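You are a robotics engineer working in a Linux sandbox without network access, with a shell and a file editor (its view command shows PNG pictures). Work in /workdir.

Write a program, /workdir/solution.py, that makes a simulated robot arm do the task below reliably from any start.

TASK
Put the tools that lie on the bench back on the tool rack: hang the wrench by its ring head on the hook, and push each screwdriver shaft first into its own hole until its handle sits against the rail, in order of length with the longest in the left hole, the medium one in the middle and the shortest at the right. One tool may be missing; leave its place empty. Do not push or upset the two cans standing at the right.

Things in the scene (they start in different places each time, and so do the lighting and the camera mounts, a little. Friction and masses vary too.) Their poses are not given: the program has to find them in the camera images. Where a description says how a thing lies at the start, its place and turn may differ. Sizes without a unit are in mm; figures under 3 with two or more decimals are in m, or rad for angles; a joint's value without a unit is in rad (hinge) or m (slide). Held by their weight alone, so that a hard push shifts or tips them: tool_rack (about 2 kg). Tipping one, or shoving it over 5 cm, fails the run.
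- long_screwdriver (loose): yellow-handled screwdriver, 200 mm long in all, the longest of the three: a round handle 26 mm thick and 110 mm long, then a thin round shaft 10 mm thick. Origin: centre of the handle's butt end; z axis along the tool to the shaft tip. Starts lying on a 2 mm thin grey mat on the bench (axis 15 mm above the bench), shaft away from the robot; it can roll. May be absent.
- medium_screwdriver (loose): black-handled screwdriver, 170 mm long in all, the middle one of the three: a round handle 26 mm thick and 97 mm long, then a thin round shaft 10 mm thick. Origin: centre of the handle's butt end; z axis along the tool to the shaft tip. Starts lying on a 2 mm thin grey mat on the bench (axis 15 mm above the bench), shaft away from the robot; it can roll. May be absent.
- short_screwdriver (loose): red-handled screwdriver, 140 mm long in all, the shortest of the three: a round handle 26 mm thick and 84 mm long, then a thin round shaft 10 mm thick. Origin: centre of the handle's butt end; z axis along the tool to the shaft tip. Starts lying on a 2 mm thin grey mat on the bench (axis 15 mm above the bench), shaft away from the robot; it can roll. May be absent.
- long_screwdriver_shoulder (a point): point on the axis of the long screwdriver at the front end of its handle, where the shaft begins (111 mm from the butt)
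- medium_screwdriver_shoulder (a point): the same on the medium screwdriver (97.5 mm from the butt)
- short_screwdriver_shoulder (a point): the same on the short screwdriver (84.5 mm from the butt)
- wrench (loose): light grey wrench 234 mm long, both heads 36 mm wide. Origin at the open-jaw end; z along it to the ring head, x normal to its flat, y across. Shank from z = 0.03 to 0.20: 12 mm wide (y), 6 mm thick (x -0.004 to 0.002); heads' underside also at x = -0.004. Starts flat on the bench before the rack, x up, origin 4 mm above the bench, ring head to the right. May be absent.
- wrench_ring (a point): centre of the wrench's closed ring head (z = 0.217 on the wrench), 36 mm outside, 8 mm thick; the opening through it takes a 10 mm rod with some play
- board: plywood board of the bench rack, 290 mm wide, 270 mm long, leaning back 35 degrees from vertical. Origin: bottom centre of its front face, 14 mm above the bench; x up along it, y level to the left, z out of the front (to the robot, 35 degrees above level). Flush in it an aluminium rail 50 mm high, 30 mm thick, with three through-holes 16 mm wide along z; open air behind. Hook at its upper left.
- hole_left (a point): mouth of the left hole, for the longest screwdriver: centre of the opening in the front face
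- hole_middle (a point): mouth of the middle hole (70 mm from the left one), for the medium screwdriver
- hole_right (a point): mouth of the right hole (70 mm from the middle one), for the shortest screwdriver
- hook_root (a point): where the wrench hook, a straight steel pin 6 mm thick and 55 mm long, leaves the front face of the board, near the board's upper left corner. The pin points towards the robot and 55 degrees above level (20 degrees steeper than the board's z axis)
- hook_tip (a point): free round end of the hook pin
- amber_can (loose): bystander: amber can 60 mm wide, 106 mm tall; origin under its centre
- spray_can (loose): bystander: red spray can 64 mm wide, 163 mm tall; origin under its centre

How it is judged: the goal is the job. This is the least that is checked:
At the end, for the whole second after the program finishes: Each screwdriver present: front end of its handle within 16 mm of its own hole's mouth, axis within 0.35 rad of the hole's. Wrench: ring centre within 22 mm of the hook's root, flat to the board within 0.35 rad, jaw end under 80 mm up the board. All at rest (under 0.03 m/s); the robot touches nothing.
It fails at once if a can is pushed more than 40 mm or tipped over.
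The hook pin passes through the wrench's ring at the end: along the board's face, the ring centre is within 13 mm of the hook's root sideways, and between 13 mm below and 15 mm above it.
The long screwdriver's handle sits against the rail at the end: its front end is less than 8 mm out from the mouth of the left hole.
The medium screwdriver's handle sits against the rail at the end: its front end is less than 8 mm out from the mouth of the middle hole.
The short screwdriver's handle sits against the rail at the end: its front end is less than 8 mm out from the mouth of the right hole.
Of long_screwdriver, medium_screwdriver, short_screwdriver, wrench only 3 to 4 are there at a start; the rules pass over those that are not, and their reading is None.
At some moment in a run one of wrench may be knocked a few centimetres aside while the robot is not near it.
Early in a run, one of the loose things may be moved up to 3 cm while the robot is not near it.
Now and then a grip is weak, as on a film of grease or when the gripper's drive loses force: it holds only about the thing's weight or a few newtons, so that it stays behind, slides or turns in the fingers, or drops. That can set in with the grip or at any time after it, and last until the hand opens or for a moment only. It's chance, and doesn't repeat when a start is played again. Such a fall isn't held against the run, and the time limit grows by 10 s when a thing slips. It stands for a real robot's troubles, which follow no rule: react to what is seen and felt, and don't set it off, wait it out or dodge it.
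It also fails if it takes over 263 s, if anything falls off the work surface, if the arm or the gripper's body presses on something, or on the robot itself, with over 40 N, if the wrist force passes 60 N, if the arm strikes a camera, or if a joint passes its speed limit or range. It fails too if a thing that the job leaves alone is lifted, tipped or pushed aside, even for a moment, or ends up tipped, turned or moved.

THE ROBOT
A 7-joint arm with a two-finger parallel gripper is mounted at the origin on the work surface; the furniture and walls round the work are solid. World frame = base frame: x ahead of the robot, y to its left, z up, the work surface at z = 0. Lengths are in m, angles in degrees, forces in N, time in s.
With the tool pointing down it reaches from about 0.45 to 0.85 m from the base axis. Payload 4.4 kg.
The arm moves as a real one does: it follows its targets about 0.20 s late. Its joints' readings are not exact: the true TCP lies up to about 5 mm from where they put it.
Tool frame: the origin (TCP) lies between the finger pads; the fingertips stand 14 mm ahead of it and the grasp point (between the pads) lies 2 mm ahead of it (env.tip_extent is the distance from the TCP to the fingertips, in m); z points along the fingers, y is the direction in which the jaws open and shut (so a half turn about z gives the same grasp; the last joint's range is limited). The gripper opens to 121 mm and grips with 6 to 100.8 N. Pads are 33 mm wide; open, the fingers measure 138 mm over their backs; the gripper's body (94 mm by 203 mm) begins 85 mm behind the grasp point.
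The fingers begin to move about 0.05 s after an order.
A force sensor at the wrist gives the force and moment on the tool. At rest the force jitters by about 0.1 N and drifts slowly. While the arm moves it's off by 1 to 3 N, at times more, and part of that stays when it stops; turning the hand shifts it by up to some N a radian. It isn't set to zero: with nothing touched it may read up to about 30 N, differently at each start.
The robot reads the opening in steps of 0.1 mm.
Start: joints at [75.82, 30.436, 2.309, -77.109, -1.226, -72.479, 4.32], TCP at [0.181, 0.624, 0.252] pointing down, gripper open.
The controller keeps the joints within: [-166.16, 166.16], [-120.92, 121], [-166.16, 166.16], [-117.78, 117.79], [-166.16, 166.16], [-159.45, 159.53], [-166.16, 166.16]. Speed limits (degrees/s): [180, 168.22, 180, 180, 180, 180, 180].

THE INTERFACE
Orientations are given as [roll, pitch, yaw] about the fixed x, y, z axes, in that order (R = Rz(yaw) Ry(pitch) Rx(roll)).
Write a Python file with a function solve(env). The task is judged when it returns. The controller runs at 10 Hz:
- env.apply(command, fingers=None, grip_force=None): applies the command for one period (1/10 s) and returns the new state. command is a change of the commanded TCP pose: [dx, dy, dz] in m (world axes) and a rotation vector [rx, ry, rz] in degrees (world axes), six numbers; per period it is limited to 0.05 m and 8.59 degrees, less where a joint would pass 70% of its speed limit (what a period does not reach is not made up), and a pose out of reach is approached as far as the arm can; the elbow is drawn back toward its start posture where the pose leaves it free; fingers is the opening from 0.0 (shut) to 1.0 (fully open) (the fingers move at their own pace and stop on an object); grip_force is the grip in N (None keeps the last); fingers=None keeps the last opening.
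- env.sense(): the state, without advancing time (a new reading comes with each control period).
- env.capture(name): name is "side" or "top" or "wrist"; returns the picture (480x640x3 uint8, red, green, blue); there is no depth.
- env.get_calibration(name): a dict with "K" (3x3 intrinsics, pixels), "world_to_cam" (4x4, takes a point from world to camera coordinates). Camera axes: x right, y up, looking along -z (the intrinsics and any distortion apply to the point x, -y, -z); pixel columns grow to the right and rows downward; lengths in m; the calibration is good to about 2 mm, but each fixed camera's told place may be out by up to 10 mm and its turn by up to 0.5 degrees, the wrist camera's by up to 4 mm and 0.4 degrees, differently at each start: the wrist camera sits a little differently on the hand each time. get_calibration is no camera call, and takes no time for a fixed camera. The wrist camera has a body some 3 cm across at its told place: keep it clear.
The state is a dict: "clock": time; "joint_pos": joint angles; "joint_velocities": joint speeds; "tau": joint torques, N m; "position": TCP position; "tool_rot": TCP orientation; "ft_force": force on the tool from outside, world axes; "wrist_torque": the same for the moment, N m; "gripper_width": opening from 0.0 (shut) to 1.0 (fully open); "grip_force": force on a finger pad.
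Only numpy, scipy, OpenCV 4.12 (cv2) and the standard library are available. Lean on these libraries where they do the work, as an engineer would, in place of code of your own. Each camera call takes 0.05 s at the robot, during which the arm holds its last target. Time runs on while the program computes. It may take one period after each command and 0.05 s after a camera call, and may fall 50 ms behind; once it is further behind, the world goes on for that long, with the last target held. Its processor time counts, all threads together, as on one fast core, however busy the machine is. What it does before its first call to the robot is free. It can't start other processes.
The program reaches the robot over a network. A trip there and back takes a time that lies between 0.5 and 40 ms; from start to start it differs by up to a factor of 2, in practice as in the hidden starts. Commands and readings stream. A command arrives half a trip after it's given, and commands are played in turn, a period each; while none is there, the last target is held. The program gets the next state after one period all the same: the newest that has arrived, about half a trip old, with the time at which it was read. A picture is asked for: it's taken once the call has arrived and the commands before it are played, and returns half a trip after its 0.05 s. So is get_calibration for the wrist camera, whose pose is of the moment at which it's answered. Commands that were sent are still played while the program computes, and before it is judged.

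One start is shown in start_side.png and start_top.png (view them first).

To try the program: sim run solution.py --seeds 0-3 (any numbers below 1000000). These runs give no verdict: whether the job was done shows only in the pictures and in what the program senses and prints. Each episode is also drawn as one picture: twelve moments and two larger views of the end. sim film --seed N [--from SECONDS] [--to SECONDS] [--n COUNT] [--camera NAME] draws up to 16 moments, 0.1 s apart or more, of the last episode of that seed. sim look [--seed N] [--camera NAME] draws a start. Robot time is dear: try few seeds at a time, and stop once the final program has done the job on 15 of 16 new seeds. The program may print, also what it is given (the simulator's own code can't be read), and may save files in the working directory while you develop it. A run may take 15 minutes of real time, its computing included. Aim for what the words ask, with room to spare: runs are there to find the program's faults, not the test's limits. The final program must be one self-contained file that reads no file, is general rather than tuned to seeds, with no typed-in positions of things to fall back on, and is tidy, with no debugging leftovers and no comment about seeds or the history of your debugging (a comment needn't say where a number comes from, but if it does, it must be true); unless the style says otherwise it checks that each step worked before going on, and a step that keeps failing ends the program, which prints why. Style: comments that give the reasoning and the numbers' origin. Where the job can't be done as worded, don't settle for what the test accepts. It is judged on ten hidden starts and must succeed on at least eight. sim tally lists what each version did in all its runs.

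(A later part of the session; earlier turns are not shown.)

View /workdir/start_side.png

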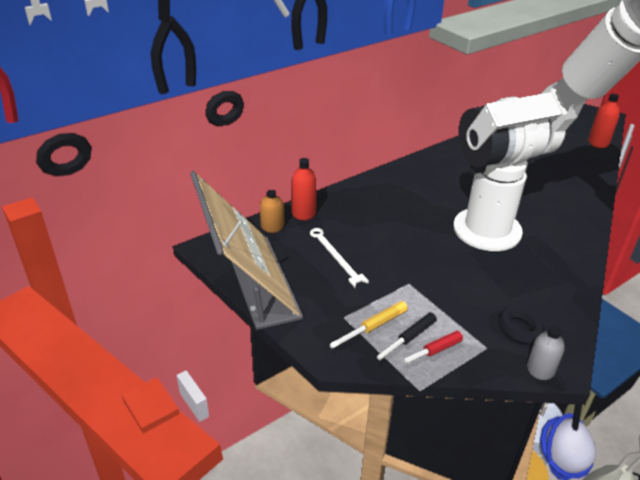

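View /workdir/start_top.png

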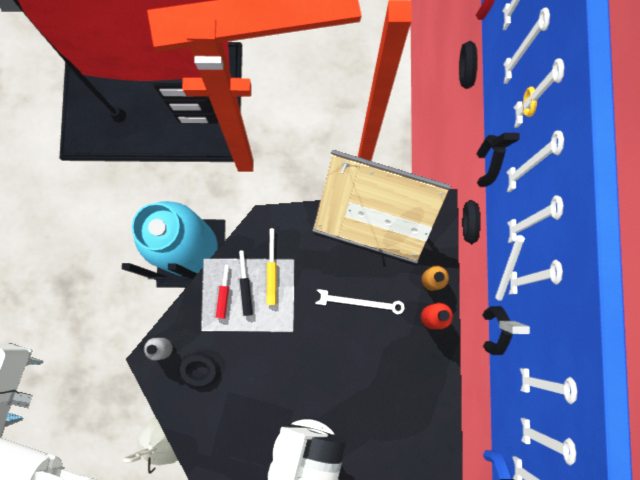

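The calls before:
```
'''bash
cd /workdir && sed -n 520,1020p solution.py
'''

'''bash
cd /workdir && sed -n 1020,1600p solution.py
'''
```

```text
            origins = bore - (HOLE_DEPTH / 2 + out + tool.handle)[:, None] * axes
        return match(view, racked_outline(tool), transform(board, origins), axes @ board[:3, :3].T, 2)

    if tool is WRENCH:  # only places that have the pin inside the ring are tried
        play = np.arange(-0.006, 0.007, 0.002)
        trials, steps = grid(play, play, np.arange(-25, 26.0)), (0.0007, 0.0007, 0.4)
    else:
        outs = np.arange(0, tool.length - tool.handle - 0.02, 0.003)
        trials, steps = grid(outs, np.arange(6, 17, 2.0), np.arange(-8, 9, 2.0)), (0.001, 0.7, 0.7)
    best, quality = climb(score, trials[score(trials).argmax()], steps, 3)
    if quality < 0.48:  # empty places score up to about 0.35, filled ones from 0.6 (measured)
        return None
    return 0.0 if tool is WRENCH else max(best[0], 0.0)


def find_colour_edges(view, pixels, normals, reach):
    """Offset along the normal, in pixels, and steepness of the strongest colour edge nearby."""
    offsets = np.arange(-reach, reach + 0.1, 0.25)
    probes = pixels[:, None] + offsets[:, None] * normals[:, None]
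    colours = np.stack([sample(channel, probes) for channel in view.rgb], axis=-1)
    slopes = np.linalg.norm(colours[:, 4:] - colours[:, :-4], axis=-1)
    steepest = slopes.max(axis=1)
    weights = np.maximum(slopes - steepest[:, None] / 2, 0) + 1e-9
    return weights @ offsets[2:-2] / weights.sum(axis=1), steepest * sample(view.unhidden, pixels)


def unrolled(grasp):
    """The grasp once the jaws have shut: they square the tool's frame up about its axis."""
    return turn("x", -np.degrees(np.arctan(grasp[2, 1] / grasp[1, 1]))) @ grasp


def slipped(grasp, slide, droop):
    """The grasp after the tool has slid forwards and turned tip-down about the pads' middle."""
    gripped = grasp[0, 3]
    return shift(gripped - slide) @ turn("y", droop) @ shift(-gripped) @ grasp


def fit_held_screwdriver(view, tool, hand, grasp, start, spread):
    """Fit (slide, droop, sideways, stretch) of a held screwdriver to its edges.

    A degree of droop moves the tip 2.5 mm, but mostly along the line of sight, so it takes
    sub-pixel edges to see. Sideways and stretch stand for what the model gets wrong. Also
    returns how much the edges support the fit.
    """
    def pixels(x):
        pose = hand @ inverse(slipped(grasp, *x[:2])) @ shift(y=x[2])
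        return view.project(transform(pose, points + x[3] * stretching + x[4:] @ swelling))[0]

    handle = grid(np.linspace(grasp[0, 3] + 0.02, tool.handle - 0.004, 8), (-0.013, 0.013), [0])
    shaft = grid(np.linspace(tool.handle + 0.005, tool.length - 0.004, 16), (-0.005, 0.005), [0])
    # Of the rims at the shoulder and at the tip, the camera sees those highest in its picture.
    rough = hand @ inverse(slipped(grasp, *start[:2]))
    rims = [min(pair, key=lambda point: view.project(transform(rough, point))[0][1])
            for pair in (grid([tool.handle], [0], (-0.005, -0.012)),
                         grid([tool.length], [0], (-0.0047, 0.0047)))]
    groups = [handle, shaft] + [rim + grid([0], np.linspace(-0.001, 0.001, 4), [0]) for rim in rims]
    points = np.vstack(groups)
    group = np.repeat(np.arange(4), [len(g) for g in groups])[:, None]
    stretching = (group == 3) * np.array([1, 0, 0])
    # How thick handle and shaft look depends on the light, so these two are fitted as well.
    swelling = np.stack([(group == g) * np.sign(points) * (0, 1, 0) for g in (0, 1)], axis=1)
    normals = np.where(group < 2, (1.0, 0.0), (0.0, 1.0))  # it points up the picture
    # The probes on one edge share its errors. Shading shifts the sides by up to a pixel, the two
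    # ends by half that (measured), and a black handle's own shadow looks just like the handle.
    trust = np.array([0 if tool.colour == "black" else 0.15, 0.12, 0.5, 0.5])[group[:, 0]]
    x = start = np.r_[start, 0, 0]
    spread = np.r_[spread, 0.0003, 0.0003]

    def errors(x):
        return np.r_[weights * np.sum((pixels(x) - found) * normals, axis=1), 0.3 * (x - start) / spread]

    for reach in (6, 3):
        offsets, steepness = find_colour_edges(view, pixels(x), normals, reach)
        found, weights = pixels(x) + offsets[:, None] * normals, trust * ramp(steepness, 10, 40)
        x = least_squares(errors, x, loss="soft_l1", f_scale=0.2, x_scale=spread, max_nfev=8).x
    return x[:4], np.sum(weights / (1 + errors(x)[:len(weights)] ** 2))


def find_cans(view, allowed):
    """(x, y, height) of each can in the top picture.

    A can shows as a disc of some 12 pixels' radius around a black cap. It is brighter than the
    bench in nearly all directions; a corner of the mat or of the board is so in only half.
    """
    brightness = -view.layer("black")
    caps = cv2.morphologyEx(brightness, cv2.MORPH_BLACKHAT, np.ones((13, 13), np.uint8)) > 0.4
    caps = cv2.dilate((caps & (view.layer("dark") > 0.5)).astype(np.uint8), disc(2))
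    pixels = np.argwhere(caps[::2, ::2])[:, ::-1] * 2
    pixels = pixels[allowed(view.on_level(pixels, 0.07) * (1, 1, 0))]
    spokes = np.array([turn("z", angle)[:2, 0] for angle in range(0, 360, 20)])

    def circle(image, radius):
        return sample(image, pixels[:, None] + radius * spokes)

    rim = np.maximum(circle(brightness, 7), circle(brightness, 10)) - circle(brightness, 17)
    rim *= circle(view.layer("dark") * view.unhidden, 17) * circle(view.unhidden, 9)
    likeness = np.percentile(rim, 22, axis=1)
    redness = circle(view.layer("red"), 10).mean(axis=1)
    warmth = circle(view.layer("wood"), 10).mean(axis=1)
    cans = []
    while likeness.max(initial=0) > 0.2:
        near = np.linalg.norm(pixels - pixels[likeness.argmax()], axis=1) < 18
        core = near & (likeness > 0.7 * likeness.max())
        # The red and the amber can's heights are given; a grey one at the left is measured.
        height = 0.163 if redness[core].max() > 0.5 else 0.106 if warmth[core].max() > 0.5 else 0.12
        cans.append((*view.on_level(pixels[core].mean(axis=0), 0.55 * height)[:2], height))
        likeness[near] = 0
    return cans


def spine(tool, pose):
    """A tool as a row of balls (x, y, z, radius)."""
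    x = np.linspace(0.008, tool.length - 0.008, 16)
    if tool is WRENCH:
        x = np.linspace(0.015, RING, 16)
        radii = np.where((x < 0.03) | (x > 0.21), 0.018, 0.006)
    else:
        radii = np.where(x < tool.handle, 0.013, 0.006)
    return np.c_[pose[:3, 3] + np.outer(x, pose[:3, 0]), radii]


# ================================================================================================
# The arm
# ================================================================================================
class Arm:
    """Moves and pictures in true coordinates, that is with the calibration applied."""

    def __init__(self, env):
        self.env, self.state = env, env.sense()
        self.joint_offsets = np.zeros(7)
        self.target = self.pose
        self.contact = None  # where feel() last met something
        self.mount = inverse(np.asarray(env.get_calibration("wrist")["world_to_cam"]) @ self.pose)

    @property
    def pose(self):
        return forward_kinematics(self.state["joint_pos"] + self.joint_offsets)

    @property
    def opening(self):
        return self.state["gripper_width"] * FULL_OPENING

    def step(self, pose, **gripper):
        self.state = self.env.apply(difference(self.target, pose), **gripper)
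        self.target = pose

    def wait(self, periods):
        for _ in range(periods):
            self.step(self.target)

    def rest(self):
        """Wait until the arm stands still, and forget what the controller left undone."""
        self.wait(3)
        for _ in range(15):
            before = self.pose
            self.wait(1)
            if (np.linalg.norm(difference(before, self.pose)[:3]) < 0.00015
                    and np.abs(self.state["joint_velocities"]).max() < 1.0):
                break
        self.target = self.pose

    def move(self, goal, speed=0.3):
        """A straight move with soft ends, at a mean speed that the joints can keep up."""
        change = np.abs(coordinates(goal) - coordinates(self.target))
        duration = max(np.linalg.norm(change[:3]) / speed, np.linalg.norm(change[3:]) / 70, 0.3)
        fractions = np.linspace(0, 1, 21)
        folds = np.array([fold(pose) for pose in line(self.target, goal, fractions)])
        # Folding further than FOLD_SLOW takes up to 1 degree of joint travel per mm (measured).
        swinging = np.maximum(-np.diff(np.minimum(folds, FOLD_SLOW)), 0) / 0.05
        times = np.r_[0, np.cumsum(np.maximum(duration / 20, swinging))]
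        phase = np.linspace(0, 1, int(np.ceil(times[-1] / PERIOD)) + 1)[1:]
        eased = np.interp(times[-1] * phase ** 2 * (3 - 2 * phase), times, fractions)
        for pose in line(self.target, goal, eased):
            self.step(pose)

    def arrive(self, goal, tolerance=0.0005):
        """Come to rest at the goal, making up for what the last move fell short."""
        for _ in range(4):
            self.rest()
            error = difference(self.pose, goal)
            miss = max(np.linalg.norm(error[:3]), 0.1 * np.radians(np.linalg.norm(error[3:])))
            if miss < tolerance:
                return
            self.move(goal, 0.05)
        if miss > tolerance + 0.002:
            raise StepFailed("the arm does not reach its goal")

    def feel(self, goal, speed, limit):
        """Move slowly to the goal; stop and return True if something resists by limit newtons."""
        baseline = np.array(self.state["ft_force"])  # the sensor's zero is arbitrary
        opening = self.opening
        distance = np.linalg.norm(goal[:3, 3] - self.target[:3, 3])
        count = int(np.ceil(distance / speed / PERIOD))
        path = line(self.target, goal, np.linspace(0, 1, count + 1)[1:])
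        for pose in path + [goal] * 3:  # the arm is 0.2 s behind
            before = self.pose
            self.step(pose)
            dropped = self.opening < min(0.004, opening - 0.004)  # it may now be in the way
            if dropped or np.linalg.norm(self.state["ft_force"] - baseline) > limit:
                self.contact = self.pose
                self.step(before)  # take back the lead that the target has over the arm
                self.rest()
                return True
        return False

    def fingers(self, opening, force=None):
        self.step(self.target, fingers=opening / FULL_OPENING, grip_force=force)

    def await_fingers(self):
        self.wait(2)
        for _ in range(15):
            before = self.opening
            self.wait(1)
            if abs(self.opening - before) < 0.00015:
                break

    def look(self, name="wrist"):
        image, told = self.env.capture(name), self.env.get_calibration(name)
        if name != "wrist":
            return View(image, told["K"], inverse(told["world_to_cam"]))
        before = self.state["joint_pos"]
        self.wait(1)
        joints = (before + self.state["joint_pos"]) / 2  # the picture lies between the readings
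        hand = forward_kinematics(joints + self.joint_offsets)
        view = View(image, told["K"], hand @ self.mount, joints)
        # The hand hides part of the picture; its shape here is matched to what the camera shows.
        view.hide(transform(hand, grid((-0.047, 0.022), (-0.1, 0.1), (-0.16, -0.083))), 6)
        for side in (-1, 1):
            corners = [(x, side * (self.opening / 2 + back), z)
                       for x in (-PAD_HALF_WIDTH, PAD_HALF_WIDTH)
                       for back, z in ((0, FINGERTIP), (0.009, FINGERTIP), (0, -0.083), (0.02, -0.083))]
            view.hide(transform(hand, corners), 5)
        return view


# ================================================================================================
# What is where, and how much room it leaves
# ================================================================================================
CUBE = grid((-1, 1), (-1, 1), (-1, 1))
BODY_TOP = grid((-0.03, 0.03), (-0.1015, 0.1015), [-0.17])  # corners of the gripper; measured


class Scene:
    def __init__(self, mount):
        self.rack = None  # (x, y, yaw)
        self.cans = []  # (x, y, height)
        self.top_error = np.zeros(2)  # of the top camera's told place
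        self.bench = None  # the lines that bound it
        self.wall_y = None
        self.free_spots = None  # (x, y, distance to anything that is not bare bench)
        self.present = set()  # the tools seen so far
        self.handled = set()  # those that have been lifted, and so may have fallen anywhere
        self.false_leads = []  # (tool, place) where a closer look did not find that tool
        self.lying = {}  # tool -> pose
        self.racked = {}  # tool -> how far it is out from its seat
        self.mount = mount  # of the wrist camera
        self.balls = None

    @property
    def board(self):
        return board_pose(*self.rack)

    def survey(self, view):
        """Update everything from a top picture in which the arm is out of the way."""
        if self.rack is None:
            self.rack = find_rack(view)
        else:  # the wrist camera knows the rack better; the difference is this camera's error
            self.top_error = (self.rack - fit_rack(view, self.rack, (14, 6, 3)))[:2]
            view.camera[:2, 3] += self.top_error
        dark = (view.layer("dark") > 0.5) & (view.layer("red") < 0.2)
        bare = largest_patch(cv2.morphologyEx(dark.astype(np.uint8), cv2.MORPH_OPEN, disc(9)))
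        corners = view.on_level(cv2.convexHull(cv2.findNonZero(bare))[:, 0], 0)[:, :2]
        self.bench, self.wall_y = ConvexHull(corners).equations, corners[:, 1].min()

        spots = grid(np.arange(0.3, 0.7, 0.02), np.arange(-0.3, 0.3, 0.02), [0])
        pixels, scale = view.project(spots)
        spots[:, 2] = sample(cv2.distanceTransform(bare, cv2.DIST_L2, 3), pixels) / scale[:, 0]
        self.free_spots = spots

        self.lying = {}
        self.find_tools(view, [tool for tool in TOOLS if tool not in self.racked])
        view.hide(transform(self.board, grid((0, BOARD_LENGTH),
                                             (-BOARD_HALF_WIDTH, BOARD_HALF_WIDTH), [0])), 2)
        self.cans = find_cans(view, self.on_bench)
        self.gather_obstacles()

    def on_bench(self, points):
        """Which points are over the bench, ahead of the robot's base."""
        inside = np.all(points[:, :2] @ self.bench[:, :2].T + self.bench[:, 2] < 0, axis=1)
        return inside & (np.linalg.norm(points[:, :2], axis=1) > 0.22) & (points[:, 0] > 0.15)

    def doubted(self, tool, points):
        places = np.reshape([place for t, place in self.false_leads if t is tool], (-1, 3))
        return np.any(cdist(points, places) < 0.02, axis=1)

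    def find_tools(self, view, tools):
        for tool in self.racked:
            view.hide(spine(tool, self.racked_pose(tool))[:, :3], 7)
        for tool in sorted(tools, key=SEARCH_ORDER.index):
            fallen = tool in self.handled
            pose = find_lying(view, tool, self.board,
                              lambda p: self.on_bench(p) & ~(fallen & self.doubted(tool, p)), fallen)
            if pose is None:
                continue
            # Against chance likenesses: a screwdriver not seen before must be on the light mat.
            beside = transform(pose, grid(np.linspace(0, tool.handle, 10), (-0.02, 0.02), [0]))
            if tool is WRENCH or tool in self.present or view.shows("bright", beside).mean() > 0.2:
                self.lying[tool] = pose
                self.present.add(tool)
                view.hide(spine(tool, pose)[:, :3], 6)

    def follow_cans(self, view):
        """A can may get moved by 3 cm; follow those that the arm does not hide in a top picture."""
        view.camera[:2, 3] += self.top_error
        for i, (x, y, height) in enumerate(self.cans):
            near = find_cans(view, lambda points: np.linalg.norm(points - (x, y, 0), axis=1) < 0.05)
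            self.cans[i] = next((can for can in near if can[2] == height), self.cans[i])

    def gather_obstacles(self, without=None):
        """Describe all that the hand must not touch as balls (x, y, z, radius)."""
        def balls(points, radius):
            return np.c_[points, np.full(len(points), radius)]

        across = np.linspace(-BOARD_HALF_WIDTH, BOARD_HALF_WIDTH, 25)
        slab = grid(np.linspace(0, BOARD_LENGTH, 23), across, [-0.005])
        pin = HOOK_ROOT + np.outer(np.linspace(0, HOOK_LENGTH, 8), HOOK_AXIS)
        found = [balls(transform(self.board, slab), 0.008), balls(transform(self.board, pin), 0.004)]
        for x, y, height in self.cans:  # body and cap, each 6 mm too large for the camera's error
            found += [balls(grid([x], [y], np.linspace(0.02, height - 0.045, 8)), 0.038),
                      balls([(x, y, height - 0.014)], 0.020)]
        found += [spine(tool, pose) for tool, pose in self.lying.items() if tool is not without]
        found += [spine(tool, self.racked_pose(tool)) for tool in self.racked if tool is not without]
        self.balls = np.vstack(found)

    def room(self, hand, opening, load=None):
        """Least distance from the hand, and from the balls it carries, to any obstacle."""
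        # Boxes (centre, half size): body and camera as given, then wrist and fingers as measured.
        boxes = [((0, 0, -0.135), (0.047, 0.1015, 0.052)), (self.mount[:3, 3], (0.015,) * 3),
                 ((0, 0, -0.3), (0.05, 0.05, 0.11))]
        for side in (-1, 1):
            boxes += [((0, side * (opening / 2 + 0.005), -0.008), (PAD_HALF_WIDTH, 0.005, 0.022)),
                      ((0, side * (opening / 2 + 0.010), -0.057), (PAD_HALF_WIDTH, 0.010, 0.027))]
        centres, halves = np.array(boxes).transpose(1, 0, 2)
        local = transform(inverse(hand), self.balls[:, :3])
        outside = np.maximum(np.abs(local - centres[:, None]) - halves[:, None], 0)
        room = (np.sqrt(np.einsum("ijk,ijk->ij", outside, outside)) - self.balls[:, 3]).min()
        corners = transform(hand, centres[:3, None] + halves[:3, None] * CUBE)
        room = min(room, corners[..., 1].min() - self.wall_y - WALL_CLUTTER, corners[..., 2].min())
        _, y, z = transform(hand, BODY_TOP).T
        room = min(room, max(y.min() - self.wall_y - TYRE_DEPTH, TYRE_BOTTOM - z.max()))
        if load is not None:
            gaps = cdist(transform(hand, load[:, :3]), self.balls[:, :3])
            room = min(room, (gaps - load[:, 3:] - self.balls[:, 3]).min())
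        return room

    def seat(self, tool, out=0.0, roll=0.0, sag=SAG):
        """Pose of a screwdriver in line with its hole, its shoulder this far out from the rail."""
        # The sagging shaft is centred on the middle of that part of it which is in the bore.
        engaged = np.clip(tool.length - tool.handle - out, 0, HOLE_DEPTH) / 2
        pivot = transform(self.board, (HOLE_X, tool.hole_y, -engaged))
        return (facing_down(pivot, self.rack[2], BOARD_SLOPE - 90 + sag, roll)
                @ shift(-engaged - out - tool.handle))

    def on_hook(self, out, flare):
        """Pose of the wrench with its ring this far out along the pin, its jaw flared outwards."""
        centre = transform(self.board, HOOK_ROOT + out * HOOK_AXIS)
        return facing_down(centre, self.rack[2], BOARD_SLOPE - flare) @ shift(-RING)

    def racked_pose(self, tool):
        if tool is WRENCH:
            return self.on_hook(0.004, 0) @ shift(-0.006)
        return self.seat(tool, self.racked[tool], 0, FULL_SAG)

    def plan_placing(self, tool, grasp):
        """For this grasp: the room at the rack, the roll or flare to use, how far out to let go."""
        if tool is WRENCH:
            # Holding it flat on the board would fold the arm and tilt the hand too far, so the
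            # jaw end is left to swing the last few degrees. 11 mm out, the slanting, 8 mm thick
            # ring is just clear of the board.
            options = [(a, 0.011, self.on_hook(0.011, a) @ grasp, self.on_hook(0.068, a) @ grasp)
                       for a in (4, 7, 10, 13, 16, 20, 24)]
            options = [o for o in options if coordinates(o[2])[4] < MAX_TILT and fold(o[2]) > 0.45]
        else:
            # A round tool may go in at any roll, which takes the hand past the hook or the wall.
            # If there is still no room it is let go early, with its shaft already through the
            # rail, and pushed the rest of the way.
            rolls = {LONG: (0, 8, 15, 22), MEDIUM: (0, -8, -15), SHORT: (0, -8, -15, -21, -27)}
            options = [(a, out, self.seat(tool, out, a) @ grasp, self.seat(tool, 0.06, a) @ grasp)
                       for a in rolls[tool] for out in (0.0, 0.02, 0.035, 0.05)
                       if out + HOLE_DEPTH < tool.length - tool.handle]
        plans = [(min(self.room(last, tool.width + 0.02), AMPLE_ROOM), angle, out)
                 for angle, out, last, first in options if reachable(last) and reachable(first)]
        return max(plans, key=lambda p: p[0] - 1e-4 * abs(p[1]) - 0.03 * np.sqrt(p[2]), default=(-1.0, 0.0, 0.0))

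    def in_sight(self, tool, grasp):
        """Whether the wrist camera sees enough of the held tool to tell if it shifts."""
        tip = transform(inverse(grasp @ self.mount), (tool.length, 0, 0))
        bare = (tool.handle or tool.length) - grasp[0, 3]
        return tip[1] < -0.61 * tip[2] and bare > 0.035  # the picture ends at a slope of 0.65

    def plan_grasp(self, tool, pose):
        """The best grasp (hand in the tool's frame), its opening, and if it suits the rack."""
        # The wish is to grip near the balance point, leaning so that the hand is more upright
        # at the rack. Near the base the arm's reach often forbids the lean.
        if tool is WRENCH:
            places = (0.12, 0.105, 0.135, 0.09, 0.15, 0.07, 0.17, 0.05)
            tilts = (-10, -5, 0, 10, -20, -30)
        else:
            places = np.linspace(0.56 * tool.handle, 0.018, 6).tolist()
            # Failing those: near the shoulder, or by the shaft if a neighbour lies alongside.
            places += [tool.handle - 0.025, tool.handle + 0.025, tool.length - 0.02]
            tilts = (15, 10, 5, 0, -5, 25, -15, 35, -30)
        flat = abs(pose[2, 0]) < 0.02
        options = []
        # The hand is rolled only for a tool so near to something that it cannot stand over it.
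        for rolls in ([0], [10, -10], [20, -20]):
            for roll, flip, (i, place), (j, tilt) in product(rolls, (0, 180), enumerate(places),
                                                             enumerate(tilts)):
                attitude = turn("x", roll) @ turn("z", flip) @ turn("y", tilt)
                width = 0.010 if place > tool.handle > 0 else tool.width
                for k, opening in enumerate((width + 0.024, width + 0.009)):
                    tips = CUBE * (PAD_HALF_WIDTH, opening / 2 + 0.006, FINGERTIP)
                    depth = tool.height - transform(attitude, tips)[:, 2].max()
                    grasp = shift(place, -depth * np.tan(np.radians(roll)), depth) @ attitude
                    if not reachable(pose @ grasp) or coordinates(pose @ grasp)[4] > MAX_TILT:
                        break
                    # The tips are meant to touch what the tool lies on, which may be the board.
                    room = self.room(pose @ shift(z=0 if flat else -0.008) @ grasp, opening)
                    if room > 0.002:
                        held = unrolled(grasp)
                        deep = abs(roll) <= (0 if tool is WRENCH else 10)  # else only the tips hold
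                        plain = flat and deep and not flip and self.in_sight(tool, held)
                        at_rack, angle, out = self.plan_placing(tool, held) if plain else (0, 0, 0)
                        direct = at_rack > LEAST_ROOM
                        at_rack -= 0.0005 * angle if tool is WRENCH else 0.03 * np.sqrt(out)
                        merit = (min(room, AMPLE_ROOM) + (at_rack if direct else -0.015)
                                 - 0.0008 * i - 0.0006 * j - 0.005 * k)
                        options.append((merit, grasp, opening, direct))
                    if room > AMPLE_ROOM:
                        break
            if options:
                break
        if not options:
            raise StepFailed("there is no room or reach to grip it")
        return max(options, key=lambda option: option[0])[1:]


# ================================================================================================
# The job
# ================================================================================================
class Job:
    def __init__(self, env):
        self.arm = Arm(env)
        self.scene = Scene(self.arm.mount)
        # At its start the arm hides nothing from the top camera. The yaw saves turning back.
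        self.parking = facing_down(self.arm.pose[:3, 3], -30)
        self.held = None  # the tool in the hand
        self.grasp = None  # the hand in that tool's frame
        self.bias = np.zeros(2)  # sideways and stretch of that tool as seen when it was gripped

    # ---- Getting about ----------------------------------------------------------------------------
    def load(self):
        return spine(self.held, inverse(self.grasp)) if self.held else None

    def travel(self, goal, tolerance=0.0005):
        """Go by the lowest route with room, so that a tool that slips does not fall far."""
        arm, start, load = self.arm, self.arm.target, self.load()

        def room(poses):
            return min(self.scene.room(pose, arm.opening, load) for pose in poses)

        def raised(pose, height):
            return [shift(z=height - pose[2, 3]) @ pose] if height > pose[2, 3] + 0.01 else []

        wanted = min(0.025, room([start, goal]) - 0.003)
        # Failing all else, the hand turns over the open bench, before the rack's left corner.
        middle = transform(self.scene.board, (0, BOARD_HALF_WIDTH, 0.15))[:2]
        detour = [facing_down((*middle, 0.33), *coordinates(pose)[3:]) for pose in (start, goal)]
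        choices = [raised(start, z) + raised(goal, z) for z in (0.0, 0.14, 0.20, 0.26, 0.33)]
        choices += [raised(start, z) + detour + raised(goal, z) for z in (0.0, 0.16, 0.26)]
        routes = []
        for stops in choices:
            stops = stops + [goal]
            routes.append((min(room(line(a, b, np.linspace(0, 1, 14)[1:]))
                               for a, b in zip([start] + stops, stops)), stops))
            if routes[-1][0] >= wanted:
                break
        best, stops = max(routes, key=lambda route: route[0])
        if best < min(wanted, 0.003):
            raise StepFailed("there is no free route")
        for stop in stops:
            arm.move(stop, 0.22 if self.held else 0.3)
        arm.arrive(goal, tolerance)

    def lifted_clear(self, hand, opening):
        """The hand pose, raised as far as it takes to have ample room and be within reach."""
        for _ in range(20):
            if self.scene.room(hand, opening, self.load()) > AMPLE_ROOM and fold(hand) > FOLD_MIN:
                return hand
            hand = shift(z=0.015) @ hand
        raise StepFailed("there is no room for the hand above the bench")
```

```text
        raise StepFailed("there is no room for the hand above the bench")

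    def rack_viewpoint(self, ahead, left, height, yaw, tilt, roll):
        """A hand pose given relative to the foot of the rack."""
        x, y, facing = self.scene.rack
        hand = shift(x, y) @ turn("z", facing) @ facing_down((ahead, left, height), yaw, tilt, roll)
        return self.lifted_clear(hand, self.arm.opening)

    def survey(self):
        arm, scene = self.arm, self.scene
        self.travel(self.parking, 0.02)
        scene.survey(arm.look("top"))
        expected = scene.present if len(scene.present) >= 3 else TOOLS  # at most one is absent
        lost = [t for t in TOOLS if t in expected and t not in scene.lying and t not in scene.racked]
        if lost:  # the wrist camera shows the whole bench from here, twice as sharply
            arm.fingers(0.0)
            self.travel(self.rack_viewpoint(-0.2, 0.05, 0.34, -scene.rack[2], 0, 0), 0.01)
            view = arm.look()
            for other, pose in scene.lying.items():
                view.hide(spine(other, pose)[:, :3], 10)
            scene.find_tools(view, lost)
            scene.gather_obstacles()

    # ---- Calibration --------------------------------------------------------------------------------
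    def calibrate(self):
        """Fit rack pose, camera mount and joint offsets to the rack's edges in several views."""
        arm, scene, views = self.arm, self.scene, []
        arm.fingers(0.0)  # shut, they hide least
        # Turns about all three axes tell the mount from the rack's place, and the views span the
        # arm's postures for hanging (tilt 35), gripping (0) and inserting (-25).
        for viewpoint in [(0.00, 0.01, 0.20, 50, 0, -10), (0.05, 0.05, 0.20, 0, 35, 0), HOOK_VIEW,
                          RAIL_VIEW, (-0.03, -0.03, 0.15, 0, -24, -15), (-0.03, 0.05, 0.17, -60, 0, 0)]:
            self.travel(self.rack_viewpoint(*viewpoint), 0.01)
            views.append(arm.look())
        rack = fit_rack(views[2], scene.rack, (30, 12, 6))

        def unpack(x):
            offsets = np.r_[0, x[9:]]  # one of the first joint turns the whole scene: harmless
            return rack + x[:3], arm.mount @ rigid(x[3:6], np.radians(x[6:9])), offsets

        def aim(x):
            place, mount, offsets = unpack(x)
            for view in views:
                view.camera = forward_kinematics(view.joints + offsets) @ mount
            return board_pose(*place)

        def errors(x):
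            board = aim(x)
            return np.concatenate([edge_errors(v, board, e) for v, e in zip(views, edges)] + [x / spread])

        # Spreads of the unknowns, after the given error bounds, hold what the views leave open.
        spread = np.r_[0.03, 0.03, 5, [0.003] * 3, [0.3] * 3, [0.3] * 6]
        x = np.zeros(len(spread))
        for reach in (14, 5, 2):
            board = aim(x)
            edges = [find_wood_edges(view, board, reach) for view in views]
            fit = least_squares(errors, x, loss="soft_l1", f_scale=0.4, x_scale=spread, max_nfev=12)
            x = fit.x
        if np.median(np.abs(fit.fun)) > 0.4:  # pixels; good fits leave about 0.1
            raise StepFailed("the views of the rack disagree")
        scene.rack, arm.mount, arm.joint_offsets = unpack(x)
        scene.mount, arm.target = arm.mount, arm.pose
        scene.gather_obstacles()

    # ---- Picking up ---------------------------------------------------------------------------------
    def look_closely(self, tool):
        """Measure a lying tool and its neighbours from above; they may have moved since."""
        arm, scene = self.arm, self.scene
        middles = {t: transform(pose, (t.length / 2, 0, 0)) * (1, 1, 0) for t, pose in scene.lying.items()}
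        hand = facing_down(middles[tool] + (0, 0, 0.16), bearing(scene.lying[tool][:3, 0]))
        if not -150 < twist(hand) < 105:
            hand = hand @ HALF_TURN
        hand = hand @ shift(-0.06)  # the middle of the picture's free part lies ahead of the TCP
        hand[1, 3] = max(hand[1, 3], scene.wall_y + 0.18)
        arm.fingers(FULL_OPENING)
        self.travel(self.lifted_clear(hand, FULL_OPENING), 0.01)
        view = arm.look()
        scene.follow_cans(arm.look("top"))
        for other in SEARCH_ORDER:
            if other not in middles or np.linalg.norm(middles[other] - middles[tool]) > 0.18:
                continue
            pose = find_lying(view, other, scene.board,
                              lambda points: np.linalg.norm(points - middles[other], axis=1) < 0.08,
                              other in scene.handled)
            if pose is not None:
                scene.lying[other] = pose
                view.hide(spine(other, pose)[:, :3], 8)
            elif other is tool:
                if tool not in scene.handled and scene.doubted(tool, [middles[tool]])[0]:
                    continue  # the top camera insists, and is good to 2 mm by now: go by it
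                scene.false_leads.append((tool, middles[tool]))
                del scene.lying[tool]
                raise StepFailed("the wrist camera does not find it")

    def pick(self, tool):
        """Grip and lift a tool. Returns whether it can go to the rack in this grasp."""
        arm, scene = self.arm, self.scene
        self.look_closely(tool)
        scene.gather_obstacles(without=tool)
        pose = scene.lying[tool]
        grasp, opening, direct = scene.plan_grasp(tool, pose)

        def hand(height):
            return pose @ shift(z=-height) @ grasp

        arm.fingers(opening, FIRM_GRIP)
        self.travel(hand(2 * tool.height + 0.008), 0.001)
        if arm.feel(hand(0.0055), WARY_SPEED, 4.0) and direct:
            raise StepFailed("the fingers met something on the way down")
        # Touching mat or bench tells how high the tool will sit in the fingers, and lets them take
        # nearly all of the wrench's 6 mm.
        touched = arm.feel(hand(-0.005), TOUCH_SPEED, 2.2)
        if direct and not touched:
            raise StepFailed("the fingers did not find the bench")
        surface = arm.contact[2, 3] + 0.0003 if touched else arm.pose[2, 3]  # the give at 5 N
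        arm.move(shift(z=surface + 0.0008 - arm.target[2, 3]) @ arm.target)
        gripping = arm.target
        scene.handled.add(tool)
        for tries_left in (2, 1, 0):
            try:
                self.grip_and_lift(tool, pose, grasp, surface, direct)
                break
            except StepFailed as failure:
                holding = self.still_holding()
                if holding and arm.target[2, 3] > gripping[2, 3] + 0.005:  # put it straight back
                    arm.feel(gripping, WARY_SPEED, 6.0)
                self.let_go(opening - tool.width)
                if not (holding and tries_left and arm.pose[2, 3] < gripping[2, 3] + 0.002):
                    raise
                print(f"{tool.name}: {failure}; gripping again")
        del scene.lying[tool]
        arm.move(shift(z=0.025) @ arm.target, 0.08)  # above its neighbours
        return direct

    def grip_and_lift(self, tool, pose, grasp, surface, exactly):
        """Close the fingers and lift by 22 mm, from where a weak grip can do no harm."""
        arm = self.arm

        def check_force():
            if arm.state["grip_force"] < FIRM_GRIP / 2 or not self.still_holding():
                raise StepFailed("the grip is weak" if self.still_holding() else "it stayed behind")

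        arm.fingers(0.0, FIRM_GRIP)
        arm.await_fingers()
        self.held, self.grasp = tool, unrolled(shift(z=surface - arm.pose[2, 3]) @ grasp)
        check_force()
        if exactly:
            self.note_hold()
        arm.move(shift(*(-0.022 * pose[:3, 2])) @ arm.target, 0.04)
        arm.rest()
        if exactly:
            self.check_hold()
        check_force()

    # ---- Watching the grip --------------------------------------------------------------------------
    def match_held(self, views, changes, with_tip=True):
        """Scores of changes (slide, droop, sideways) of the held tool."""
        pose = self.arm.pose @ inverse(self.grasp)
        slide, droop, sideways = changes.T
        axes = np.c_[np.cos(np.radians(droop)), 0 * droop, np.sin(np.radians(droop))]
        pivot = self.grasp[0, 3]
        origins = np.c_[pivot + 0 * slide, sideways, 0 * slide] + (slide - pivot)[:, None] * axes
        parts = outline(self.held, pivot + 0.022)[:None if with_tip else -1]
        return np.mean([match(view, parts, transform(pose, origins), axes @ pose[:3, :3].T)
                        for view in views], axis=0)

    def search_hold(self, views, droops, with_tip=True):
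        """The best (slide, droop) of the held tool among all slides and these droops; its score."""
        def score(changes):
            return self.match_held(views, changes, with_tip)

        slides = self.grasp[0, 3] - np.arange(0, self.held.handle or self.held.length, 0.003)
        changes = grid(slides, droops, self.bias[:1])
        # Starting from "no change" too keeps the coarse grid from missing the likeliest answer.
        best, quality = max((climb(score, start, (0.0015, 1.0, 0), 5)
                             for start in (changes[score(changes).argmax()], (0, 0, self.bias[0]))),
                            key=lambda fit: fit[1])
        return best[:2], quality

    def note_hold(self):
        """Look at a freshly gripped tool. It still lies level, which lays bare the model's bias."""
        view = self.arm.look()
        seen, _ = climb(lambda changes: self.match_held([view], changes), (0, 0, 0), (0.002, 0, 0.0007), 6)
        seen = np.r_[seen, 0]
        if self.held is not WRENCH:
            seen, _ = fit_held_screwdriver(view, self.held, self.arm.pose, self.grasp, seen,
                                           (0.003, 1e-3, 0.001, 0.001))
            # A level shaft looks 0.2 to 1.2 mm too long (measured). Otherwise the mat's edge is
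            # either tilting it or passing for its tip, and the usual value is the better one.
            if not 0 < seen[3] < 0.0013:
                seen[3] = 0.0006
        self.grasp, self.bias = slipped(self.grasp, seen[0], 0), seen[2:]

    def still_holding(self):
        return self.arm.opening > 0.004  # thinner than any part of any tool

    def measure_hold(self):
        """(slide, droop) of the tool in the hand, compared with the grasp as last known."""
        if abs(self.arm.opening - self.held.width) > 0.004:
            raise StepFailed("it slipped out of the grip")
        view = self.arm.look()
        change, quality = self.search_hold([view], np.arange(-40, 61, 2.0))
        # Only the pads' last 5 mm hold the wrench, which leaves it little room to turn.
        if quality < 0.22 or abs(change[1]) > (12 if self.held is WRENCH else 30):
            raise StepFailed("it turned far in the fingers")
        if self.held is not WRENCH:
            fits = [fit_held_screwdriver(view, self.held, self.arm.pose, self.grasp,
                                         np.r_[start, self.bias], (0.003, 3.0, 0.0002, 1e-6))
                    for start in ((0, 0), change)]
            # The fit that starts from "no change" stands unless the other is clearly better.
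            change = fits[1 if fits[1][1] > fits[0][1] + 0.7 else 0][0][:2]
        return change

    def check_hold(self):
        """If the tool has shifted in the hand, update the grasp and return True."""
        scatter = (0.0012, 3.0 if self.held is WRENCH else 1.1)  # of a tool that has not; measured

        def size(change):
            return np.abs(change / scatter).max()

        change = self.measure_hold()
        if size(change) > 1:  # an edge just behind the tip can feign this: try another background
            self.arm.move(self.arm.target @ shift(-0.007, 0, -0.003))
            self.arm.rest()
            change = min(change, self.measure_hold(), key=size)
        if size(change) > 1:
            self.grasp = slipped(self.grasp, *change)
        return size(change) > 1

    def present_to_rack(self, tool_pose):
        """Bring the held tool to tool_pose(angle), following small slips. Returns the plan."""
        for _ in range(4):
            room, angle, out = self.scene.plan_placing(self.held, self.grasp)
            if room < LEAST_ROOM - 0.004:  # the grasp is never exactly the planned one
                raise StepFailed("held like this it leaves the hand no room at the rack")
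            self.travel(tool_pose(angle) @ self.grasp)
            if not self.check_hold():
                return angle, out
        raise StepFailed("it keeps shifting in the fingers")

    def let_go(self, spare=0.02):
        self.arm.fingers(self.held.width + spare)
        self.arm.await_fingers()
        self.held = None

    def lay_down(self):
        """Lay the held tool on a free part of the bench, where it can be gripped well."""
        arm, scene, tool = self.arm, self.scene, self.held
        in_hand = inverse(self.grasp)
        gripped = self.grasp[0, 3]
        # The longer end is the one that hangs. Leaning the hand takes up to 30 degrees off its
        # droop; for the rest it is stood on the bench and drawn flat, turning in a light grip.
        sign = 1 if gripped < tool.length / 2 else -1
        if abs(in_hand[2, 0]) > 0.4:
            sign = np.sign(in_hand[2, 0])
        lever = tool.length - gripped if sign > 0 else gripped
        end = sign * in_hand[:3, 0]
        ahead = 1 if end[0] > 0 else -1
        droop = np.degrees(np.arcsin(end[2]))
        lean = np.clip(droop, -30, 30)
        tilt, droop = ahead * lean, droop - lean
        low = FINGERTIP * np.cos(np.radians(tilt)) + PAD_HALF_WIDTH * abs(np.sin(np.radians(tilt)))

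        def merit(hand):
            ends = hand[:2, 3] + np.outer(ahead * np.linspace(lever - tool.length, lever, 5), hand[:2, 0])
            free = scene.free_spots[cdist(ends, scene.free_spots[:, :2]).argmin(axis=1), 2].min()
            return min(free, 0.08) - 0.03 * np.linalg.norm(hand[:2, 3] - arm.target[:2, 3])

        # Across the line to the base, a leaning hand costs no reach.
        hands = [facing_down((x, y, low), bearing((x, y)) + yaw + (0 if sign == ahead else 180), tilt)
                 for x, y, free in scene.free_spots if free > 0.04 and np.hypot(x, y) > 0.45
                 for yaw in (-110, -90, -70)]
        hands = sorted(filter(reachable, hands), key=merit, reverse=True)
        drag = lever * (1 - np.cos(np.radians(droop))) + (0.02 if droop > 45 else 0)
        for hand in hands:
            forward = ahead * turn("z", bearing(hand[:3, 0]))[:3, 0]
            standing = shift(*(drag * forward[:2]), lever * np.sin(np.radians(max(droop, 0)))) @ hand
            middle = hand[:3, 3] + (lever - tool.length / 2) * forward
            lying = (facing_down((*middle[:2], tool.height), bearing(sign * forward))
                     @ shift(-tool.length / 2))
            next_grip = lying @ shift((tool.handle or tool.length) / 2, 0, tool.height - FINGERTIP)
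            if all(scene.room(pose, 0.06) > 0.015 for pose in (next_grip, hand, standing)):
                break
        else:
            raise StepFailed("there is no free place to lay it down")
        self.travel(shift(z=0.02) @ standing, 0.003)
        if droop > 8:
            arm.feel(standing, WARY_SPEED, 2.5)
            arm.fingers(0.0, LIGHT_GRIP)
            for part in np.linspace(1, 0, 7)[1:]:
                angle = np.radians(droop * part)
                behind = lever * (1 - np.cos(angle))
                pose = shift(*(behind * forward[:2]), max(lever * np.sin(angle), 0.015)) @ hand
                arm.feel(pose, 0.04, 10.0)  # the tool gives way in the fingers, so this can be brisk
                if not self.still_holding():
                    break
        if self.still_holding():
            arm.feel(hand, WARY_SPEED, 4.0)
        self.let_go()
        scene.lying[tool] = lying
        arm.move(arm.target @ shift(z=-0.05), 0.1)

    # ---- At the rack --------------------------------------------------------------------------------
    def hang(self):
        arm, scene = self.arm, self.scene
        flare, last = self.present_to_rack(lambda angle: scene.on_hook(HOOK_LENGTH + 0.013, angle))
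        before = arm.target

        def hand(out):
            return scene.on_hook(out, flare) @ self.grasp

        blocked = arm.feel(hand(HOOK_LENGTH - 0.012), 0.015, 4.0) or arm.feel(hand(last), 0.03, 5.0)
        if blocked and np.linalg.norm(difference(arm.pose, hand(last))[:3]) > 0.012:
            arm.move(before, 0.05)
            raise StepFailed("the ring does not go over the pin")
        arm.feel(shift(*(-0.004 * scene.board[:3, 0])) @ arm.target, 0.015, 3.0)  # down onto the pin
        self.let_go(0.024)
        arm.move(arm.target @ shift(z=-0.06), 0.08)

    def insert(self):
        """Put the held screwdriver in its hole. Returns how far short of the rail it was let go."""
        arm, scene, tool = self.arm, self.scene, self.held
        shaft = tool.length - tool.handle
        roll, last = self.present_to_rack(lambda angle: scene.seat(tool, shaft + 0.018, angle))

        def hand(out):
            return shift(*(scene.board[:3, :2] @ aside)) @ scene.seat(tool, out, roll) @ self.grasp

        # Should the tip meet the rail, try again a little more than the 3 mm of room away: first
        # up and down the board, the direction in which the tip's place is least certain.
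        try:
            for aside in 0.004 * np.array([(0, 0), (1, 0), (-1, 0), (0, 1), (0, -1), (2, 0), (-2, 0)]):
                arm.move(hand(shaft + 0.005), 0.03)
                arm.wait(3)
                blocked = arm.feel(hand(shaft - 0.007), 0.008, 2.2)
                if not blocked and not self.pushed_back():
                    break
                arm.move(hand(shaft + 0.018), 0.04)
                arm.rest()
                self.check_hold()
            else:
                raise StepFailed("the tip does not find the hole")
            # The rack slides under as little as 5 N (measured), so the last part is done gently.
            if not arm.feel(hand(max(last, 0.006)), 0.035, 4.0) and not last:
                arm.feel(hand(0.0), 0.007, 2.5)
            if np.linalg.norm(difference(arm.pose, hand(0))[:3]) > shaft - HOLE_DEPTH:
                raise StepFailed("the shaft jams in the hole")
        except StepFailed:
            arm.move(hand(shaft + 0.02), 0.04)
            raise
        self.let_go()
        arm.move(hand(last + self.grasp[0, 3] + 0.035), 0.09)  # back until the pads are past the butt
        return last

    def pushed_back(self):
        """In a weak grip a blocked screwdriver slides back or turns with no force to be felt."""
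        (slide, droop), _ = self.search_hold([self.arm.look()], np.arange(-20, 21, 2.0), False)
        return slide < -0.004 or abs(droop) > 10 or not self.still_holding()

    def push_home(self, tool):
        """Seat a screwdriver that is part of the way in by pushing its butt with shut fingers."""
        arm, scene = self.arm, self.scene
        # The front corner of the fingertips meets the butt 3 mm below its centre.
        grasp = shift(z=0.003) @ turn("y", 15) @ shift(-PAD_HALF_WIDTH, 0, -FINGERTIP)
        scene.gather_obstacles(without=tool)
        roll = scene.plan_placing(tool, grasp)[1]
        scene.gather_obstacles()
        before = scene.seat(tool, scene.racked[tool] + 0.010, roll, FULL_SAG) @ grasp
        arm.fingers(0.0, FIRM_GRIP)
        self.travel(before, 0.001)
        for out, speed in ((0.010, 0.02), (0.001, 0.008)):
            if arm.feel(scene.seat(tool, out, roll, FULL_SAG) @ grasp, speed, 3.0):
                break
        arm.move(before, 0.06)

    def inspect_rack(self, tool):
        """See whether this tool is on the rack. A screwdriver's fellows are checked with it."""
        scene = self.scene
        if tool is WRENCH:
            self.inspect_from(HOOK_VIEW, [tool])
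            return
        self.inspect_from(RAIL_VIEW, {tool, *scene.racked} - {WRENCH})
        if tool not in scene.racked:  # from the front, the whole handle has the board behind it
            self.inspect_from(HOOK_VIEW, [tool])

    def inspect_from(self, viewpoint, tools):
        arm, scene = self.arm, self.scene
        arm.fingers(0.0)
        self.travel(self.rack_viewpoint(*viewpoint), 0.01)
        view = arm.look()
        seen = fit_rack(view, scene.rack, (12, 4, 2))
        # One view is less exact than the calibration, so it counts only if the rack has shifted.
        if np.linalg.norm((seen - scene.rack) * (1, 1, 0.002)) > 0.001:
            scene.rack = seen
        for tool in tools:
            scene.racked[tool] = find_racked(view, tool, scene.board)
            if scene.racked[tool] is None:
                del scene.racked[tool]
        scene.gather_obstacles()

    # ---- Putting it together ------------------------------------------------------------------------
    def attempt(self, tool):
        scene = self.scene
        if tool in scene.racked:
            self.push_home(tool)
        elif not self.pick(tool):
            self.lay_down()
            return
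        elif tool is WRENCH:
            self.hang()
        else:
            scene.racked[tool] = self.insert()
            scene.gather_obstacles()
        self.inspect_rack(tool)

    def recover(self):
        """After a failed step, end up with an empty hand that is clear of things."""
        arm = self.arm
        arm.rest()
        if self.held and self.still_holding():
            # The side camera sees a droop that hides the tool from the one on the wrist.
            change, _ = self.search_hold([arm.look(), arm.look("side")], np.arange(-120, 121, 3.0))
            self.grasp = slipped(self.grasp, *change)
            self.lay_down()
        else:
            lost = self.held
            if lost:
                self.let_go()
            arm.move(arm.target @ shift(z=-0.04), 0.08)
            if lost:  # it may have dropped into its place
                self.inspect_rack(lost)

    def run(self):
        scene = self.scene
        scene.survey(self.arm.look("top"))
        self.calibrate()
        self.survey()
        tries, failures = dict.fromkeys(TOOLS, 0), dict.fromkeys(TOOLS, 0)
        checked = False
        while True:
            # Sagging on the rim of its shoulder, a seated handle stands 2.5 mm out at its axis.
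            unseated = [tool for tool, out in scene.racked.items() if out > 0.0055]
            waiting = [tool for tool in unseated + sorted(scene.lying, key=TOOLS.index)
                       if tries[tool] < ATTEMPTS]
            if self.arm.state["clock"] > LAST_START or (checked and not waiting):
                break
            known = set(scene.lying) | set(scene.racked)
            checked = not waiting
            if waiting:
                tool = min(waiting, key=lambda t: failures[t] // 3)  # a stubborn one lets others by
                tries[tool] += 1
                try:
                    self.attempt(tool)
                except StepFailed as failure:
                    print(f"{tool.name}, attempt {tries[tool]}: {failure}")
                    failures[tool] += 1
                    self.recover()
            elif WRENCH in scene.present:  # it may have been knocked since it was hung
                self.inspect_rack(WRENCH)
            if known - set(scene.lying) - set(scene.racked):
                self.survey()
        for tool in TOOLS:
            if tool in scene.racked and tool not in unseated:
                print(f"{tool.name}: seen in its place")
            elif tool not in scene.present:
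                print(f"{tool.name}: not there")
            else:
                why = ("out of time" if tool in waiting else
                       "every attempt failed" if tries[tool] == ATTEMPTS else "lost from sight")
                print(f"{tool.name}: NOT put away, {why}")


def solve(env):
    cv2.setNumThreads(1)  # the time of all threads counts
    try:
        Job(env).run()
    except StepFailed as failure:
        print(f"Stopped with the job unfinished: {failure}")
```

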